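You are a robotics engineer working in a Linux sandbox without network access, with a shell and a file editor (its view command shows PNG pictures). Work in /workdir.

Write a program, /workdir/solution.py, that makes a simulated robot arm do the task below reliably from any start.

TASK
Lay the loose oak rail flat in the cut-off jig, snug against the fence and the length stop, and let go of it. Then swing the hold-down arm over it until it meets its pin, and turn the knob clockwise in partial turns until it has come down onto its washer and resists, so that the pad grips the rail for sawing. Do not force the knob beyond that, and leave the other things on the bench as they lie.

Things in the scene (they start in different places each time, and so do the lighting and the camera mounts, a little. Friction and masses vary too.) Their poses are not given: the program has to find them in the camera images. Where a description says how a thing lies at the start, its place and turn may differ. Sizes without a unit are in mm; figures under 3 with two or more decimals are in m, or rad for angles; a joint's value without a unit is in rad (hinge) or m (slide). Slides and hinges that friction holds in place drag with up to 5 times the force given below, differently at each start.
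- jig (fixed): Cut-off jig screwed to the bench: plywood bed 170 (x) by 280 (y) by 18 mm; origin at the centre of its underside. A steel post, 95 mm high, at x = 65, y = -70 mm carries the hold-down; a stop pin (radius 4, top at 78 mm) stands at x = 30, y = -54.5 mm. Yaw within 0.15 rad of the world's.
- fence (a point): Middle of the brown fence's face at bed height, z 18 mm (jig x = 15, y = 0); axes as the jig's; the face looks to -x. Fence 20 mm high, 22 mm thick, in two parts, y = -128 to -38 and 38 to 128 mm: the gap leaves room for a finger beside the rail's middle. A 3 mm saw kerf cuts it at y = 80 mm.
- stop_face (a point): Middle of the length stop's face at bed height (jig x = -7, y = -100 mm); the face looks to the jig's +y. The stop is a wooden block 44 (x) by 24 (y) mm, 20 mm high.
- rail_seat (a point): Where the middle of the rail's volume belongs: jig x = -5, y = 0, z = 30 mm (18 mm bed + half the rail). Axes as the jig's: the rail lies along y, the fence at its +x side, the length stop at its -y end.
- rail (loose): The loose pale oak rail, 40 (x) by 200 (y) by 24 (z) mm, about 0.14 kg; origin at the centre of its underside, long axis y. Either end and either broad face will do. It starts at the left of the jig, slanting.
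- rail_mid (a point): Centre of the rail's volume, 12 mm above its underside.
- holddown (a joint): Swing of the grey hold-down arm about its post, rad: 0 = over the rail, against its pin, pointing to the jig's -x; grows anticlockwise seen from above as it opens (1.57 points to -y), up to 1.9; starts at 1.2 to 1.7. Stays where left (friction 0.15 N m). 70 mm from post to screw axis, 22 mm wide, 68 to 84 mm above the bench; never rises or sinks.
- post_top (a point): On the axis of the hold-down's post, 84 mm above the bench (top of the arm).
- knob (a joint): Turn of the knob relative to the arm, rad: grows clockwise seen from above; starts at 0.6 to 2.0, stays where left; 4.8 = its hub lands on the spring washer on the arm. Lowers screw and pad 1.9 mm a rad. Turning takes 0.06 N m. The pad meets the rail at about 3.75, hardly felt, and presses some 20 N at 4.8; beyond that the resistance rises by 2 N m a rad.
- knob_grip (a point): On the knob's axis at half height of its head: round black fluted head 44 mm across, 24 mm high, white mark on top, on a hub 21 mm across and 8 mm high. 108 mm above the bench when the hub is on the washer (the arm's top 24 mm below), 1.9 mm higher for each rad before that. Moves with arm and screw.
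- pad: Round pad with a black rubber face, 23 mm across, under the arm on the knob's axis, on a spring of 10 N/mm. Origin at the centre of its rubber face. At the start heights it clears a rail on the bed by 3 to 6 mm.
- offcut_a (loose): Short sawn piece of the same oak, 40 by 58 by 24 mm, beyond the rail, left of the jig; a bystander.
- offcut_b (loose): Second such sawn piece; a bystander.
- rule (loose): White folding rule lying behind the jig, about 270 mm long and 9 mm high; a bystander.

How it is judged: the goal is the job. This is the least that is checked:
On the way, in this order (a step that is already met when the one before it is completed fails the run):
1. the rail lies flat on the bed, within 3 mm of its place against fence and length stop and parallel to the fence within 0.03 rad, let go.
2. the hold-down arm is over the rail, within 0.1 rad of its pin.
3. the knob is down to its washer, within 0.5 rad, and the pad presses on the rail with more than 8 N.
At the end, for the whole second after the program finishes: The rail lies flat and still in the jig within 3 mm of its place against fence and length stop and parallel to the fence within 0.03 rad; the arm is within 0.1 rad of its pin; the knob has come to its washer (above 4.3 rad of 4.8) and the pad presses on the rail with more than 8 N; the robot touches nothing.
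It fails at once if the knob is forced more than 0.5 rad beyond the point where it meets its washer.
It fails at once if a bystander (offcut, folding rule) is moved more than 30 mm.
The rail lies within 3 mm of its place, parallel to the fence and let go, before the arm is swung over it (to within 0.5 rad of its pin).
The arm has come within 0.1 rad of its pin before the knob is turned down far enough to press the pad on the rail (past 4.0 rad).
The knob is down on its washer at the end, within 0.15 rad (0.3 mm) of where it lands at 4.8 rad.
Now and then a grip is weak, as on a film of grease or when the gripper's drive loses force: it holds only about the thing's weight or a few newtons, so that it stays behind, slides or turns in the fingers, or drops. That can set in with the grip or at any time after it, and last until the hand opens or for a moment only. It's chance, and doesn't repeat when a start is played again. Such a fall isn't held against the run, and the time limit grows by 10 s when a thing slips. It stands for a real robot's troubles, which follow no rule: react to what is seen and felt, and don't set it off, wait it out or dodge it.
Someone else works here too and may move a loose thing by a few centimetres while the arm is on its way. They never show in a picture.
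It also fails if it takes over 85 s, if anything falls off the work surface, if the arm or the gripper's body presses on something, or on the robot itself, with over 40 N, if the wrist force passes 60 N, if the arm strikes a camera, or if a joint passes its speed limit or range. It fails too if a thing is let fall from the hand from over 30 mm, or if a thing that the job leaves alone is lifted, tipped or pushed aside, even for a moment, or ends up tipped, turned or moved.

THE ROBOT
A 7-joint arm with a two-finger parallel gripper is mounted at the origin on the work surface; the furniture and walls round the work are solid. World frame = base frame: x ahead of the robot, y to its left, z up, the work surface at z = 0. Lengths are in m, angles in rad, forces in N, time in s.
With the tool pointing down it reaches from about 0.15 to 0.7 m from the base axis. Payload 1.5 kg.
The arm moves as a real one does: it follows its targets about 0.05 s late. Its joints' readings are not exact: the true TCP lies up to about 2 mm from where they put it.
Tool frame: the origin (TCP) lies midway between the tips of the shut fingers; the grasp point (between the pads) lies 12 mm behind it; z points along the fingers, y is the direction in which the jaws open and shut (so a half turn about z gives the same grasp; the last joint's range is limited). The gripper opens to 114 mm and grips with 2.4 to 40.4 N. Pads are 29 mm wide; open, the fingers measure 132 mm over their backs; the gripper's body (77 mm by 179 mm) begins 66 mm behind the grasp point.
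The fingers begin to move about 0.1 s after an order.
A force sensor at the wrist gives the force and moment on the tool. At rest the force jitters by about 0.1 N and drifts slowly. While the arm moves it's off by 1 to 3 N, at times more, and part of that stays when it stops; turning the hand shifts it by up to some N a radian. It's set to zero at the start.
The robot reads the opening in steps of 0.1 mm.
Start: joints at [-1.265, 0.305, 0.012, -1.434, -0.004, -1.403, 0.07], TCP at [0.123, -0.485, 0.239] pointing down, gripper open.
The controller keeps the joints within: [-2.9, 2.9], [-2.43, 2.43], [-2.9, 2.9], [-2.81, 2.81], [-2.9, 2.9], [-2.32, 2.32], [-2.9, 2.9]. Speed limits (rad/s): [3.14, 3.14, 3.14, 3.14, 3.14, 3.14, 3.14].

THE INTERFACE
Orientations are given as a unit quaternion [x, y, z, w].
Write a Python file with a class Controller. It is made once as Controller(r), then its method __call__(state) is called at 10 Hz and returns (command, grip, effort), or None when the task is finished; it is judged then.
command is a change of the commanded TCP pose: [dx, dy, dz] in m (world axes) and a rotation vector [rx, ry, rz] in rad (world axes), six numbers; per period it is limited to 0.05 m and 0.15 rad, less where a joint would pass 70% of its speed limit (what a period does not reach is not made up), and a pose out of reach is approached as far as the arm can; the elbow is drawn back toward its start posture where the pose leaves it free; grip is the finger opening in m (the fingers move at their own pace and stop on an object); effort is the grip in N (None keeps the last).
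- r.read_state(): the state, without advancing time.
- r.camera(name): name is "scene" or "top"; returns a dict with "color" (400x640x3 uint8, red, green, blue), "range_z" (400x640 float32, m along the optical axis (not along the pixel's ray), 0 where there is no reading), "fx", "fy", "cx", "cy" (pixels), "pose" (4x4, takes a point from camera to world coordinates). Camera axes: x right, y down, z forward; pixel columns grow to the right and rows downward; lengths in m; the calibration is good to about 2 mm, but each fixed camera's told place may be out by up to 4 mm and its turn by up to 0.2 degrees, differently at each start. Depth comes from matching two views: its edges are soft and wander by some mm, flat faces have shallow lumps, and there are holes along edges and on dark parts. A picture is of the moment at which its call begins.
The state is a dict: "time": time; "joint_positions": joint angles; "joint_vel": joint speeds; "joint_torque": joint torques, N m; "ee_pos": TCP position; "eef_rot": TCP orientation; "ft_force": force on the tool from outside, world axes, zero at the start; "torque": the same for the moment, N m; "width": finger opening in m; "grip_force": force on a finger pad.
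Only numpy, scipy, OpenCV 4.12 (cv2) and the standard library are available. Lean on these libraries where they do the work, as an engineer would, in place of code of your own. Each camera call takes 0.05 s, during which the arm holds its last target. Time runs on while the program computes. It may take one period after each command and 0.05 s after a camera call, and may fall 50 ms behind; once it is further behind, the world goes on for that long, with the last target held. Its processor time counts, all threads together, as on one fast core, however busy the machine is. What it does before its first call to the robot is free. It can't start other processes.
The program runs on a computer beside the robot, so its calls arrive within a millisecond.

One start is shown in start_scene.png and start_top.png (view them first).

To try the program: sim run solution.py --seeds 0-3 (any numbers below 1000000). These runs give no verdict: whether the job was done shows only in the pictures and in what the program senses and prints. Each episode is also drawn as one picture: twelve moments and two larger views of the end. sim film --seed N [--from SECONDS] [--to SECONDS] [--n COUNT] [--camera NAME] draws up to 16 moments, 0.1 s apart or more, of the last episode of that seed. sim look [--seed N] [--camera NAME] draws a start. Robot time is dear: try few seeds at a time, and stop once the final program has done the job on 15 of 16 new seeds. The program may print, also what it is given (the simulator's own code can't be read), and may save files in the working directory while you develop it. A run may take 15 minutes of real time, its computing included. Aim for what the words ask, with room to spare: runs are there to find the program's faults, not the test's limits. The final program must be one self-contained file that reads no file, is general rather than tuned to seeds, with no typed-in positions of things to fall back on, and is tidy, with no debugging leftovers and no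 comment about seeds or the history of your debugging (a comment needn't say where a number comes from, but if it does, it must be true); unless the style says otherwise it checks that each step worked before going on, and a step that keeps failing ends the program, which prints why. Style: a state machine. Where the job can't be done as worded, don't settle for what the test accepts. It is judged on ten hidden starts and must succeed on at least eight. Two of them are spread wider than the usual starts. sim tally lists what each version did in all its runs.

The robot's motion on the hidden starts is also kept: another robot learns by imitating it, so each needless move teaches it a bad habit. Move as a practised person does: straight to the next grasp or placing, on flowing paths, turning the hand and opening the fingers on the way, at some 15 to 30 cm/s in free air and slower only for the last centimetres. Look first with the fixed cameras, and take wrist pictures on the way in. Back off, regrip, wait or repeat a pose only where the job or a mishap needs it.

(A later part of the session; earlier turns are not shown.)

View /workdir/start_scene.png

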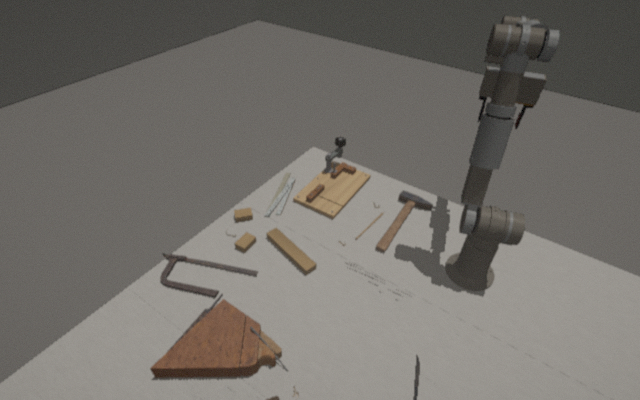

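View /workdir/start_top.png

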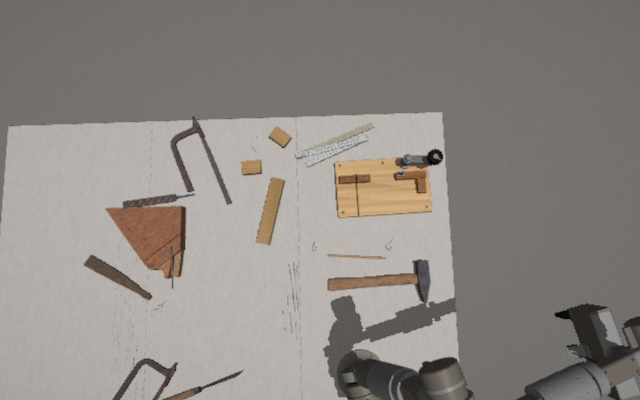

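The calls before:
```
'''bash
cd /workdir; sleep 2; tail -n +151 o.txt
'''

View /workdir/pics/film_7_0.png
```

```text
18.02 reach_kn h   67.0 -139.0  104.9  1.583 |t   60.2 -140.2  105.5  1.502 |F   4.6  -1.3  -0.4 |M -0.29 -0.83  0.04 w 43.7 g30.0 q7 -1.68 k1.30 c0
18.12 reach_kn h   66.3 -139.0  104.8  1.532 |t   55.3 -139.7  105.5  1.432 |F   8.4  -1.5  -1.8 |M -0.34 -1.35  0.05 w 43.7 g30.0 q7 -1.63 k1.30 c0
18.23 reach_kn h   61.9 -139.1  104.8  1.466 |t   50.5 -138.9  105.4  1.362 |F   7.6  -2.7  -1.3 |M -0.39 -1.27  0.03 w 43.7 g30.0 q7 -1.58 k1.30 c0
18.32 reach_kn h   56.9 -138.8  104.8  1.396 |t   45.7 -137.7  105.4  1.292 |F   8.1  -1.7  -0.3 |M -0.41 -1.25  0.05 w 43.7 g30.0 q7 -1.52 k1.30 c1
18.43 reach_kn h   51.9 -138.3  104.8  1.326 |t   41.1 -136.2  105.4  1.222 |F   6.8  -1.8  -0.7 |M -0.43 -1.25  0.05 w 43.7 g30.0 q7 -1.46 k1.30 c0
18.52 reach_kn h   47.1 -137.4  104.8  1.256 |t   36.6 -134.3  105.4  1.152 |F   7.3  -2.4  -1.4 |M -0.44 -1.24  0.01 w 43.7 g30.0 q7 -1.40 k1.30 c0
18.62 reach_kn h   42.4 -136.2  104.7  1.185 |t   32.2 -132.1  105.3  1.082 |F   6.7  -1.0  -2.0 |M -0.42 -1.22  0.02 w 43.7 g30.0 q7 -1.34 k1.30 c0
18.73 reach_kn h   37.8 -134.8  104.7  1.113 |t   28.0 -129.6  105.3  1.012 |F   7.4  -1.6  -1.4 |M -0.39 -1.25  0.06 w 43.7 g30.0 q7 -1.27 k1.30 c0
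18.82 reach_kn h   33.4 -133.0  104.7  1.042 |t   24.0 -126.8  105.2  0.942 |F   6.9  -0.6  -1.4 |M -0.45 -1.25  0.05 w 43.7 g30.0 q7 -1.21 k1.30 c0
18.93 reach_kn h   29.2 -131.0  104.7  0.973 |t   20.2 -123.7  105.2  0.872 |F   7.8  -2.2  -1.7 |M -0.46 -1.23  0.05 w 43.7 g30.0 q7 -1.15 k1.30 c1
19.02 reach_kn h   25.1 -128.8  104.7  0.903 |t   16.6 -120.3  105.1  0.802 |F   7.0  -2.8  -1.9 |M -0.47 -1.23  0.06 w 43.7 g30.0 q7 -1.08 k1.30 c0
19.12 reach_kn h   21.3 -126.4  104.6  0.834 |t   13.3 -116.7  105.1  0.732 |F   6.6  -3.5  -1.5 |M -0.45 -1.22  0.06 w 43.7 g30.0 q7 -1.01 k1.30 c0
19.23 reach_kn h   17.6 -123.6  104.6  0.764 |t   10.2 -112.9  105.0  0.662 |F   6.2  -2.9  -1.2 |M -0.51 -1.15  0.06 w 43.7 g30.0 q7 -0.95 k1.30 c1
19.32 reach_kn h   14.0 -120.7  104.6  0.694 |t    7.4 -108.9  105.0  0.592 |F   6.8  -4.1  -2.4 |M -0.60 -1.13  0.06 w 43.7 g30.0 q7 -0.88 k1.30 c0
19.43 reach_kn h   10.8 -117.6  104.6  0.623 |t    4.9 -104.7  104.9  0.522 |F   6.4  -3.7  -2.5 |M -0.65 -1.08  0.05 w 43.7 g30.0 q7 -0.81 k1.30 c0
19.52 reach_kn h    7.7 -114.3  104.6  0.552 |t    2.7 -100.3  104.8  0.452 |F   5.9  -4.8  -2.0 |M -0.73 -1.02  0.06 w 43.7 g30.0 q7 -0.74 k1.30 c0
19.62 reach_kn h    4.9 -110.9  104.5  0.481 |t    0.8  -95.8  104.8  0.382 |F   5.4  -4.1  -2.0 |M -0.78 -0.94  0.06 w 43.7 g30.0 q7 -0.67 k1.30 c0
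19.73 reach_kn h    2.4 -107.5  104.5  0.409 |t   -0.7  -91.2  104.7  0.312 |F   4.9  -4.7  -2.2 |M -0.78 -0.97  0.06 w 43.7 g30.0 q7 -0.60 k1.30 c0
19.82 reach_kn h    0.2 -104.1  104.5  0.337 |t   -2.0  -86.4  104.6  0.242 |F   5.1  -5.2  -2.9 |M -0.77 -0.94  0.07 w 43.7 g30.0 q7 -0.53 k1.30 c0
19.93 reach_kn h   -1.8 -100.5  104.4  0.266 |t   -2.9  -81.6  104.6  0.172 |F   4.5  -5.9  -1.8 |M -0.84 -0.84  0.07 w 43.7 g30.0 q7 -0.45 k1.30 c0
20.02 reach_kn h   -3.7  -96.7  104.4  0.195 |t   -3.3  -77.9  104.5  0.119 |F   4.0  -6.2  -2.0 |M -0.90 -0.70  0.05 w 43.7 g30.0 q7 -0.38 k1.30 c0
20.12 reach_kn h   -5.2  -93.1  104.4  0.134 |t   -3.5  -75.7  104.5  0.087 |F   3.1  -6.6  -1.2 |M -0.94 -0.51  0.05 w 43.7 g30.0 q7 -0.32 k1.30 c0
20.23 reach_kn h   -6.1  -90.6  104.4  0.092 |t   -3.5  -74.4  104.4  0.068 |F   1.7  -6.3  -1.2 |M -0.96 -0.40  0.04 w 43.7 g30.0 q7 -0.27 k1.30 c0
20.32 reach_kn h   -6.6  -89.3  104.4  0.067 |t   -3.5  -73.6  104.4  0.057 |F   2.1  -6.2  -1.0 |M -0.97 -0.37  0.05 w 43.7 g30.0 q7 -0.25 k1.30 c0
20.43 reach_kn h   -6.8  -88.6  104.3  0.050 |t   -3.5  -73.0  104.4  0.049 |F   2.1  -6.1  -1.1 |M -0.93 -0.36  0.05 w 43.7 g30.0 q7 -0.23 k1.30 c0
20.52 reach_kn h   -6.8  -88.6  104.3  0.039 |t   -3.5  -72.5  104.3  0.041 |F   2.4  -6.6  -1.4 |M -0.96 -0.44  0.04 w 43.7 g30.0 q7 -0.22 k1.30 c0
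20.62 reach_kn h   -7.0  -88.1  104.3  0.030 |t   -3.4  -71.9  104.3  0.033 |F   2.2  -6.5  -1.4 |M -0.97 -0.37  0.06 w 43.7 g30.0 q7 -0.21 k1.30 c0
20.73 reach_kn h   -7.1  -87.5  104.3  0.023 |t   -3.4  -71.4  104.2  0.025 |F   1.6  -6.6  -1.3 |M -1.00 -0.33  0.04 w 43.7 g30.0 q7 -0.20 k1.30 c0
20.82 reach_kn h   -7.3  -86.9  104.3  0.015 |t   -3.4  -70.8  104.2  0.017 |F   1.2  -7.0  -0.7 |M -1.03 -0.30  0.02 w 43.7 g30.1 q7 -0.18 k1.30 c0
20.93 reach_kn h   -7.4  -86.4  104.3  0.007 |t   -3.4  -70.2  104.2  0.009 |F   0.9  -7.2  -1.1 |M -1.07 -0.23  0.03 w 43.7 g30.1 q7 -0.17 k1.30 c0
21.02 reach_kn h   -7.6  -85.8  104.3 -0.001 |t   -3.4  -69.7  104.2  0.001 |F   0.7  -7.0  -0.5 |M -1.08 -0.18  0.03 w 43.7 g30.1 q7 -0.16 k1.30 c0
21.12 reach_kn h   -7.7  -85.3  104.3 -0.009 |t   -3.3  -69.1  104.2 -0.007 |F   0.8  -6.8  -0.2 |M -1.06 -0.14  0.03 w 43.7 g30.1 q7 -0.15 k1.30 c0
21.23 reach_kn h   -7.9  -84.7  104.3 -0.017 |t   -3.3  -68.6  104.2 -0.015 |F   0.9  -7.0   0.1 |M -1.05 -0.12  0.04 w 43.7 g30.1 q7 -0.15 k1.30 c0
21.32 reach_kn h   -8.0  -84.2  104.3 -0.025 |t   -3.3  -68.0  104.2 -0.023 |F   0.1  -6.9  -0.0 |M -1.04 -0.07  0.05 w 43.7 g30.1 q7 -0.14 k1.30 c0
21.43 reach_kn h   -8.2  -83.6  104.3 -0.033 |t   -3.3  -67.4  104.2 -0.031 |F   0.1  -6.5   0.1 |M -1.04 -0.03  0.04 w 43.7 g30.1 q7 -0.13 k1.30 c0
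21.52 reach_kn h   -8.3  -83.1  104.3 -0.041 |t   -3.2  -66.9  104.2 -0.039 |F  -0.5  -6.6   0.0 |M -1.04 -0.00  0.06 w 43.7 g30.1 q7 -0.12 k1.30 c0
21.62 reach_kn h   -8.4  -82.6  104.3 -0.049 |t   -3.2  -66.3  104.2 -0.047 |F  -0.2  -6.9   0.1 |M -1.03  0.04  0.04 w 43.7 g30.1 q7 -0.11 k1.30 c0
21.73 reach_kn h   -8.5  -82.1  104.3 -0.057 |t   -3.2  -65.8  104.2 -0.055 |F  -0.5  -6.9   0.4 |M -1.04  0.06  0.06 w 43.7 g30.1 q7 -0.10 k1.30 c0
21.82 reach_kn h   -8.6  -81.7  104.3 -0.065 |t   -3.1  -65.2  104.2 -0.063 |F  -0.2  -6.8   0.3 |M -1.04  0.06  0.04 w 43.7 g30.1 q7 -0.09 k1.30 c0
21.93 reach_kn h   -8.7  -81.2  104.3 -0.073 |t   -3.1  -64.6  104.2 -0.071 |F  -0.7  -6.7   0.9 |M -1.03  0.12  0.04 w 43.7 g30.1 q7 -0.08 k1.30 c0
22.02 reach_kn h   -8.8  -80.7  104.3 -0.081 |t   -3.1  -64.1  104.2 -0.079 |F  -1.2  -6.9   0.5 |M -1.03  0.13  0.06 w 43.7 g30.1 q7 -0.07 k1.30 c0
22.12 reach_kn h   -8.9  -80.2  104.3 -0.089 |t   -3.1  -63.5  104.2 -0.087 |F  -1.1  -7.2   0.5 |M -1.06  0.17  0.04 w 43.7 g30.1 q7 -0.06 k1.30 c0
22.23 reach_kn h   -9.0  -79.8  104.3 -0.098 |t   -3.0  -63.0  104.3 -0.095 |F  -1.3  -6.9   0.5 |M -1.05  0.18  0.04 w 43.7 g30.1 q7 -0.05 k1.30 c0
22.32 reach_kn h   -9.1  -79.3  104.3 -0.106 |t   -3.0  -62.4  104.3 -0.103 |F  -1.2  -6.8   0.4 |M -1.06  0.17  0.04 w 43.7 g30.1 q7 -0.04 k1.30 c0
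22.43 reach_kn h   -9.1  -78.8  104.3 -0.114 |t   -3.0  -62.4  104.3 -0.103 |F  -1.2  -6.7   0.5 |M -1.03  0.16  0.04 w 43.7 g30.1 q7 -0.03 k1.30 c0
22.52 reach_kn h   -9.2  -78.5  104.3 -0.118 |t   -3.0  -62.4  104.3 -0.103 |F  -1.3  -7.0   0.4 |M -1.06  0.17  0.01 w 43.7 g30.1 q7 -0.02 k1.30 c0
22.62 reach_kn h   -9.2  -78.5  104.3 -0.118 |t   -3.0  -62.4  104.3 -0.103 |F  -1.2  -7.1   0.5 |M -1.06  0.16  0.02 w 43.7 g30.1 q7 -0.02 k1.30 c0
22.73 reach_kn h   -9.2  -78.5  104.3 -0.118 |t   -3.0  -62.6  104.1 -0.203 |F  -1.2  -7.1   0.4 |M -1.08  0.16  0.03 w 43.7 g30.1 q7 -0.02 k1.40 c0
22.82 reach_kn h   -9.2  -78.1  104.3 -0.171 |t   -3.0  -62.8  103.8 -0.303 |F  -0.6  -6.0  -3.0 |M -1.00  0.08  0.08 w 43.7 g30.1 q7 0.03 k1.50 c1
22.93 reach_kn h   -9.5  -76.7  104.1 -0.268 |t   -3.0  -63.0  103.5 -0.403 |F   0.4  -5.3  -3.6 |M -0.93 -0.25  0.06 w 43.7 g30.0 q7 0.12 k1.60 c0
23.02 reach_kn h   -9.4  -76.3  103.9 -0.367 |t   -3.0  -63.1  103.2 -0.503 |F   0.7  -5.5  -4.8 |M -0.93 -0.38  0.09 w 43.7 g30.0 q7 0.21 k1.70 c0
23.12 reach_kn h   -9.3  -76.1  103.7 -0.467 |t   -3.0  -63.3  102.9 -0.603 |F   1.3  -4.9  -3.4 |M -0.91 -0.36  0.11 w 43.7 g30.0 q7 0.30 k1.80 c0
23.23 reach_kn h   -9.1  -75.8  103.5 -0.566 |t   -3.0  -63.4  102.6 -0.703 |F   0.6  -4.6  -3.4 |M -0.83 -0.30  0.09 w 43.7 g30.0 q7 0.39 k1.90 c0
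23.32 reach_kn h   -8.9  -75.6  103.3 -0.666 |t   -2.9  -63.5  102.3 -0.803 |F   1.4  -4.3  -3.4 |M -0.81 -0.31  0.09 w 43.7 g30.0 q7 0.48 k2.00 c0
23.43 reach_kn h   -8.7  -75.3  103.1 -0.765 |t   -2.9  -63.7  102.0 -0.903 |F   1.4  -3.9  -2.8 |M -0.79 -0.30  0.09 w 43.7 g30.0 q7 0.58 k2.10 c1
23.52 reach_kn h   -8.5  -75.1  102.9 -0.865 |t   -2.8  -63.7  101.7 -1.003 |F   2.0  -3.2  -3.9 |M -0.78 -0.33  0.07 w 43.7 g30.0 q7 0.67 k2.20 c0
23.62 reach_kn h   -8.3  -74.9  102.7 -0.964 |t   -2.7  -63.9  101.5 -1.103 |F   2.4  -3.7  -2.4 |M -0.80 -0.30  0.10 w 43.7 g30.0 q7 0.76 k2.30 c0
23.73 reach_kn h   -8.0  -74.8  102.5 -1.063 |t   -2.7  -64.0  101.2 -1.203 |F   1.7  -4.1  -2.0 |M -0.86 -0.28  0.09 w 43.7 g30.0 q7 0.85 k2.40 c0
23.82 reach_kn h   -7.7  -74.6  102.3 -1.162 |t   -2.6  -64.1  101.0 -1.303 |F   3.2  -4.1  -1.9 |M -0.87 -0.26  0.10 w 43.7 g30.0 q7 0.95 k2.50 c0
23.93 reach_kn h   -7.5  -74.5  102.1 -1.262 |t   -2.5  -64.3  100.7 -1.403 |F   2.9  -4.9  -2.2 |M -0.91 -0.26  0.10 w 43.7 g30.0 q7 1.04 k2.60 c0
24.02 reach_kn h   -7.2  -74.4  101.9 -1.361 |t   -2.4  -64.4  100.4 -1.503 |F   1.9  -3.8  -2.3 |M -0.94 -0.24  0.12 w 43.7 g29.9 q7 1.13 k2.70 c0
24.12 reach_kn h   -6.9  -74.3  101.7 -1.460 |t   -2.4  -64.5  100.2 -1.603 |F   3.0  -4.1  -1.9 |M -0.94 -0.23  0.08 w 43.7 g29.9 q7 1.23 k2.80 c0
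24.23 reach_kn h   -6.6  -74.2  101.5 -1.560 |t   -2.2  -64.6  100.0 -1.703 |F   3.7  -4.8  -1.3 |M -0.91 -0.25  0.09 w 43.7 g29.9 q7 1.32 k2.90 c0
24.32 reach_kn h   -6.3  -74.2  101.3 -1.660 |t   -2.1  -64.8   99.8 -1.803 |F   3.2  -4.7  -0.4 |M -0.92 -0.25  0.10 w 43.7 g29.9 q7 1.41 k3.00 c0
24.43 reach_kn h   -6.0  -74.2  101.1 -1.760 |t   -2.0  -64.9   99.6 -1.903 |F   3.6  -4.9  -1.0 |M -0.88 -0.26  0.11 w 43.7 g29.9 q7 1.51 k3.10 c0
24.52 reach_kn h   -5.7  -74.3  101.0 -1.860 |t   -1.9  -65.1   99.3 -2.003 |F   3.6  -5.7  -0.9 |M -0.83 -0.29  0.10 w 43.7 g29.9 q7 1.60 k3.20 c0
24.62 reach_kn h   -5.4  -74.3  100.8 -1.959 |t   -1.8  -65.2   99.1 -2.103 |F   4.3  -4.6  -1.2 |M -0.80 -0.32  0.11 w 43.7 g29.9 q7 1.69 k3.30 c0
24.73 reach_kn h   -5.1  -74.4  100.6 -2.059 |t   -1.8  -65.2   99.1 -2.103 |F   3.1  -4.9  -1.5 |M -0.79 -0.35  0.12 w 43.7 g29.9 q7 1.79 k3.30 c0
24.82 reach_kn h   -5.0  -74.5  100.4 -2.105 |t   -1.8  -65.2   99.1 -2.103 |F   4.1  -4.6   0.6 |M -0.73 -0.32  0.07 w 43.7 g29.9 q7 1.83 k3.30 c0
24.93 reach_kn h   -5.0  -74.5  100.4 -2.107 |t   -1.8  -65.2   99.1 -2.103 |F   2.8  -4.2   5.1 |M -0.67 -0.08  0.08 w 43.7 g29.9 q7 1.84 k3.30 c0
25.02 reach_kn h   -4.9  -74.5  100.4 -2.107 |t   -1.8  -65.2   99.1 -2.103 |F   2.0  -4.4   3.5 |M -0.68  0.06  0.08 w 43.7 g29.9 q7 1.85 k3.30 c0
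25.12 reach_kn h   -4.9  -74.6  100.4 -2.107 |t   -1.8  -65.2   99.1 -2.103 |F   1.5  -4.2   3.5 |M -0.66  0.14  0.07 w 43.7 g29.9 q7 1.85 k3.30 c0
25.23 reach_kn h   -4.6  -68.3   98.6 -2.109 |t   -1.8  -65.2   99.1 -2.086 |F   1.7  -1.4   0.8 |M -0.26 -0.04  0.01 w 50.6 g 0.6 q7 1.86 k3.30 c0
25.32 reach_kn h   -5.1  -62.7   97.7 -2.094 |t   -1.8  -65.2   99.1 -2.036 |F   0.3   1.0   0.2 |M  0.03  0.00 -0.00 w 60.8 g 0.0 q7 1.86 k3.30 c0
25.43 reach_kn h   -5.3  -61.4   98.1 -2.059 |t   -1.8  -65.2   99.1 -1.951 |F   0.6   0.8  -0.4 |M -0.00 -0.01  0.00 w 63.6 g 0.0 q7 1.84 k3.30 c0
25.52 reach_kn h   -5.5  -62.5   98.4 -1.996 |t   -1.8  -65.2   99.1 -1.834 |F   1.3   0.4  -0.4 |M -0.01  0.00 -0.01 w 64.0 g 0.0 q7 1.78 k3.30 c0
25.62 reach_kn h   -5.6  -62.8   98.5 -1.894 |t   -1.8  -65.2   99.1 -1.701 |F   0.4   0.4   0.2 |M -0.02 -0.00  0.00 w 64.0 g 0.0 q7 1.70 k3.30 c0
25.73 reach_kn h   -5.5  -62.8   98.5 -1.769 |t   -1.8  -65.2   99.1 -1.569 |F  -0.4   0.9   0.2 |M -0.01 -0.01 -0.01 w 64.0 g 0.0 q7 1.59 k3.30 c0
25.82 reach_kn h   -5.5  -62.9   98.5 -1.635 |t   -1.8  -65.2   99.1 -1.436 |F   0.3   0.7   0.2 |M -0.00 -0.02  0.01 w 64.0 g 0.0 q7 1.47 k3.30 c0
25.93 reach_kn h   -5.3  -63.0   98.6 -1.500 |t   -1.8  -65.2   99.1 -1.304 |F   0.4   1.0  -0.0 |M  0.01 -0.01 -0.01 w 64.0 g 0.0 q7 1.35 k3.30 c0
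26.02 reach_kn h   -4.9  -63.1   98.6 -1.365 |t   -1.8  -65.2   99.1 -1.171 |F   0.1   0.6   0.1 |M  0.02  0.00  0.01 w 64.0 g 0.0 q7 1.23 k3.30 c0
26.12 reach_kn h   -4.5  -63.2   98.6 -1.232 |t   -1.8  -65.2   99.1 -1.039 |F   1.3   0.7   0.7 |M  0.00 -0.01  0.02 w 64.0 g 0.0 q7 1.11 k3.30 c1
26.23 reach_kn h   -4.6  -63.2   98.6 -1.100 |t   -1.8  -65.2   99.1 -0.907 |F  -0.2   0.7   0.3 |M  0.01 -0.02  0.01 w 64.0 g 0.0 q7 0.99 k3.30 c0
26.32 reach_kn h   -4.6  -63.2   98.6 -0.967 |t   -1.8  -65.2   99.1 -0.778 |F   0.2   0.9   0.1 |M  0.01 -0.00  0.01 w 64.0 g 0.0 q7 0.87 k3.30 c0
26.43 reach_kn h   -6.3  -63.1   98.6 -0.844 |t   -1.8  -65.2   99.1 -0.677 |F   0.9   0.5  -0.0 |M -0.01  0.02  0.00 w 64.0 g 0.2 q7 0.76 k3.30 c0
26.52 reach_kn h   -7.5  -63.5   98.4 -0.735 |t   -1.8  -65.2   99.1 -0.606 |F  -1.0   1.8  -0.4 |M -0.02  0.19 -0.02 w 64.1 g 0.4 q7 0.66 k3.30 c0
26.62 reach_kn h   -6.7  -65.3   98.5 -0.651 |t   -1.8  -65.2   99.1 -0.555 |F  -0.8   1.0   0.4 |M -0.04  0.00  0.01 w 64.0 g 0.0 q7 0.59 k3.30 c0
26.73 reach_kn h   -7.5  -65.1   98.5 -0.593 |t   -1.8  -65.2   99.1 -0.519 |F  -1.2   0.4   0.4 |M -0.06  0.19 -0.08 w 64.1 g 0.4 q7 0.53 k3.30 c0
26.82 reach_kn h   -7.8  -65.4   98.4 -0.549 |t   -1.8  -65.2   99.1 -0.503 |F  -1.8   0.2   0.1 |M -0.07  0.20 -0.03 w 64.1 g 0.5 q7 0.49 k3.30 c0
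26.93 reach_kn h   -7.7  -65.7   98.4 -0.522 |t   -1.8  -65.2   99.1 -0.503 |F   0.0   0.0   0.0 |M -0.10  0.29 -0.03 w 64.1 g 0.6 q7 0.46 k3.30 c0
27.02 reach_kn h   -6.9  -66.2   98.5 -0.512 |t   -1.8  -65.2   99.1 -0.503 |F   0.5  -0.5  -0.0 |M -0.08  0.26 -0.02 w 64.1 g 0.6 q7 0.45 k3.30 c0
27.12 reach_kn h   -8.1  -69.4   98.6 -0.515 |t   -1.8  -65.2   99.1 -0.503 |F  -0.9  -1.2  -0.8 |M -0.20  0.49 -0.04 w 57.0 g 1.1 q7 0.45 k3.30 c0
27.23 reach_kn h  -10.5  -73.9   98.6 -0.514 |t   -1.8  -65.2   99.1 -0.503 |F  -4.3  -5.1  -2.4 |M -0.89  1.09 -0.12 w 46.3 g 3.7 q7 0.45 k3.30 c0
27.32 reach_kn h  -11.1  -75.0   98.6 -0.516 |t   -1.8  -65.2   99.1 -0.503 |F  -3.9  -4.5  -2.7 |M -0.85  1.06 -0.08 w 43.7 g30.0 q7 0.45 k3.30 c0
27.43 reach_kn h  -11.1  -75.0   98.6 -0.516 |t   -1.9  -65.4   98.8 -0.603 |F  -3.4  -4.6  -3.1 |M -0.81  0.96 -0.07 w 43.7 g30.0 q7 0.44 k3.40 c0
27.52 reach_kn h  -11.1  -74.8   98.5 -0.556 |t   -1.9  -65.5   98.5 -0.703 |F  -1.2  -4.4  -5.9 |M -0.87  0.67  0.10 w 43.7 g30.0 q7 0.48 k3.50 c0
27.62 reach_kn h  -10.8  -74.3   98.3 -0.653 |t   -1.9  -65.6   98.1 -0.803 |F  -0.0  -4.8  -5.8 |M -0.88  0.34  0.07 w 43.7 g29.9 q7 0.57 k3.60 c0
27.73 reach_kn h  -10.5  -73.9   98.1 -0.752 |t   -1.9  -65.8   97.7 -0.903 |F   0.3  -4.4  -6.9 |M -0.83  0.28  0.08 w 43.7 g29.9 q7 0.65 k3.70 c0
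27.82 reach_kn h  -10.1  -73.5   97.9 -0.851 |t   -1.9  -65.9   97.3 -1.003 |F   1.3  -3.9  -6.1 |M -0.79  0.25  0.10 w 43.7 g29.9 q7 0.74 k3.80 c0
27.93 reach_kn h   -9.7  -73.1   97.7 -0.950 |t   -1.8  -66.0   96.9 -1.103 |F   1.8  -4.6  -6.3 |M -0.76  0.23  0.11 w 43.7 g29.9 q7 0.83 k3.90 c0
28.02 reach_kn h   -9.3  -72.8   97.5 -1.050 |t   -1.8  -66.1   96.6 -1.203 |F   2.4  -3.3  -5.3 |M -0.71  0.21  0.12 w 43.7 g29.9 q7 0.92 k4.00 c0
28.12 reach_kn h   -8.8  -72.6   97.3 -1.149 |t   -1.7  -66.2   96.3 -1.303 |F   2.3  -2.8  -5.2 |M -0.69  0.19  0.13 w 43.7 g29.9 q7 1.01 k4.10 c0
28.23 reach_kn h   -8.3  -72.3   97.2 -1.248 |t   -1.6  -66.3   95.9 -1.403 |F   2.1  -3.1  -5.0 |M -0.65  0.21  0.12 w 43.7 g29.9 q7 1.10 k4.20 c0
28.32 reach_kn h   -7.8  -72.1   97.0 -1.347 |t   -1.6  -66.4   95.7 -1.433 |F   2.6  -3.1  -4.5 |M -0.67  0.24  0.15 w 43.7 g29.9 q7 1.19 k4.23 c0
28.43 reach_kn h   -7.4  -72.1   96.8 -1.408 |t   -1.5  -66.5   95.5 -1.463 |F   2.4  -3.9  -4.0 |M -0.66  0.28  0.13 w 43.7 g29.9 q7 1.25 k4.26 c0
28.52 reach_kn h   -7.2  -72.0   96.8 -1.443 |t   -1.4  -66.6   95.4 -1.493 |F   2.7  -4.3  -4.5 |M -0.73  0.28  0.13 w 43.7 g29.8 q7 1.28 k4.29 c0
28.62 reach_kn h   -7.0  -71.9   96.7 -1.478 |t   -1.3  -66.8   95.2 -1.523 |F   2.2  -4.6  -3.5 |M -0.87  0.46  0.11 w 43.7 g29.8 q7 1.32 k4.32 c0
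28.73 reach_kn h   -6.8  -71.9   96.6 -1.511 |t   -1.3  -66.9   95.1 -1.553 |F   0.8  -4.8  -1.5 |M -0.94  0.66  0.12 w 43.7 g29.9 q7 1.35 k4.35 c0
28.82 reach_kn h   -6.6  -71.9   96.6 -1.541 |t   -1.3  -67.1   95.0 -1.583 |F   0.6  -5.5  -1.6 |M -0.91  0.70  0.12 w 43.7 g29.9 q7 1.38 k4.38 c0
28.93 reach_kn h   -6.5  -71.8   96.5 -1.570 |t   -1.3  -67.2   94.9 -1.613 |F   1.3  -4.8  -1.2 |M -0.91  0.64  0.11 w 43.7 g29.8 q7 1.40 k4.41 c0
29.02 reach_kn h   -6.3  -71.8   96.4 -1.600 |t   -1.2  -67.4   94.8 -1.643 |F   1.4  -4.1  -0.9 |M -0.87  0.62  0.13 w 43.7 g29.8 q7 1.43 k4.44 c0
29.12 reach_kn h   -6.1  -71.8   96.4 -1.630 |t   -1.2  -67.5   94.7 -1.673 |F   1.9  -4.7  -1.1 |M -0.87  0.59  0.11 w 43.7 g29.8 q7 1.46 k4.47 c0
29.23 reach_kn h   -6.0  -71.8   96.3 -1.660 |t   -1.1  -67.7   94.6 -1.703 |F   1.5  -5.4  -1.4 |M -0.83  0.57  0.11 w 43.7 g29.8 q7 1.49 k4.50 c0
29.32 reach_kn h   -5.8  -71.8   96.3 -1.690 |t   -1.1  -67.8   94.5 -1.733 |F   2.0  -5.0  -0.7 |M -0.87  0.58  0.12 w 43.7 g29.8 q7 1.52 k4.53 c0
29.43 reach_kn h   -5.7  -71.8   96.2 -1.708 |t   -1.0  -68.0   94.5 -1.763 |F   1.6  -4.9  -0.7 |M -0.82  0.59  0.48 w 43.7 g29.8 q7 1.54 k4.56 c0
29.52 reach_kn h   -5.7  -71.4   96.2 -1.725 |t   -1.0  -68.0   94.5 -1.763 |F   0.5  -3.5  -0.8 |M -0.68  0.67  0.84 w 43.7 g29.8 q7 1.55 k4.56 c0
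29.62 reach_kn h   -5.7  -70.0   96.2 -1.746 |t   -1.0  -68.0   94.5 -1.763 |F  -0.1  -3.7   1.4 |M -0.67  0.87  0.85 w 43.7 g29.8 q7 1.58 k4.56 c0
29.73 reach_kn h   -5.7  -69.4   96.2 -1.755 |t   -1.0  -68.0   94.5 -1.763 |F  -1.3  -3.7   4.5 |M -0.71  1.10  0.77 w 43.7 g29.8 q7 1.59 k4.56 c0
29.82 reach_kn h   -5.7  -69.4   96.1 -1.755 |t   -1.0  -68.0   94.5 -1.763 |F  -1.9  -3.4   7.3 |M -0.63  1.23  0.78 w 43.7 g29.8 q7 1.59 k4.56 c0
29.93 reach_kn h   -5.7  -69.4   96.1 -1.755 |t   -1.0  -68.0   94.5 -1.763 |F  -2.6  -3.1   9.6 |M -0.58  1.36  0.78 w 43.7 g29.9 q7 1.59 k4.56 c0
30.02 reach_kn h   -0.5  -62.5   94.9 -1.783 |t   -1.0  -68.0   97.9 -1.763 |F   1.8  -1.4   1.6 |M -0.14  0.04  0.00 w 50.6 g 0.2 q7 1.62 k4.56 c1
30.12 reach_kn h    1.4  -56.8   94.8 -1.768 |t   -1.0  -68.0  108.0 -1.763 |F   2.8   2.0   1.0 |M  0.13 -0.09  0.01 w 60.8 g 0.0 q7 1.62 k4.56 c0
30.23 reach_kn h   -3.8  -62.0  100.0 -1.766 |t   -1.0  -68.0  125.0 -1.763 |F   2.7   0.8  -1.0 |M -0.00  0.00  0.00 w 63.6 g 0.0 q7 1.61 k4.56 c0
30.32 reach_kn h   -4.9  -66.8  114.4 -1.771 |t   -1.0  -68.0  144.9 -1.763 |F   2.2  -1.1  -0.2 |M -0.12  0.00  0.00 w 64.0 g 0.0 q7 1.62 k4.56 c0
30.43 reach_kn h   -3.6  -66.7  133.7 -1.773 |t   -1.0  -68.0  159.3 -1.763 |F   2.8   0.0  -0.9 |M -0.01 -0.01 -0.02 w 64.0 g 0.0 q7 1.62 k4.56 c0
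30.52 reach_kn h   -2.5  -66.7  151.9 -1.772 |t   -1.0  -68.0  169.5 -1.763 |F   2.6  -0.2   0.7 |M -0.00 -0.01  0.00 w 64.0 g 0.0 q7 1.62 k4.56 c1
30.62 reach_kn h   -2.5  -66.8  164.1 -1.771 |t   -1.0  -68.0  176.7 -1.763 |F   1.7  -0.7  -0.4 |M -0.01  0.00  0.00 w 64.0 g 0.0 q7 1.63 k4.56 c0
30.73 reach_kn h   -3.2  -67.2  172.9 -1.769 |t   -1.0  -68.0  180.0 -1.763 |F   1.4   0.7   0.1 |M  0.01  0.00  0.01 w 64.0 g 0.0 q7 1.63 k4.56 c1
30.82 end      h   -3.5  -67.7  178.4 -1.768 |t   -1.0  -68.0  180.0 -1.763 |F   2.4   0.3   0.5 |M -0.01 -0.01  0.00 w 64.0 g 0.0 q7 1.63 k4.56 c0
```

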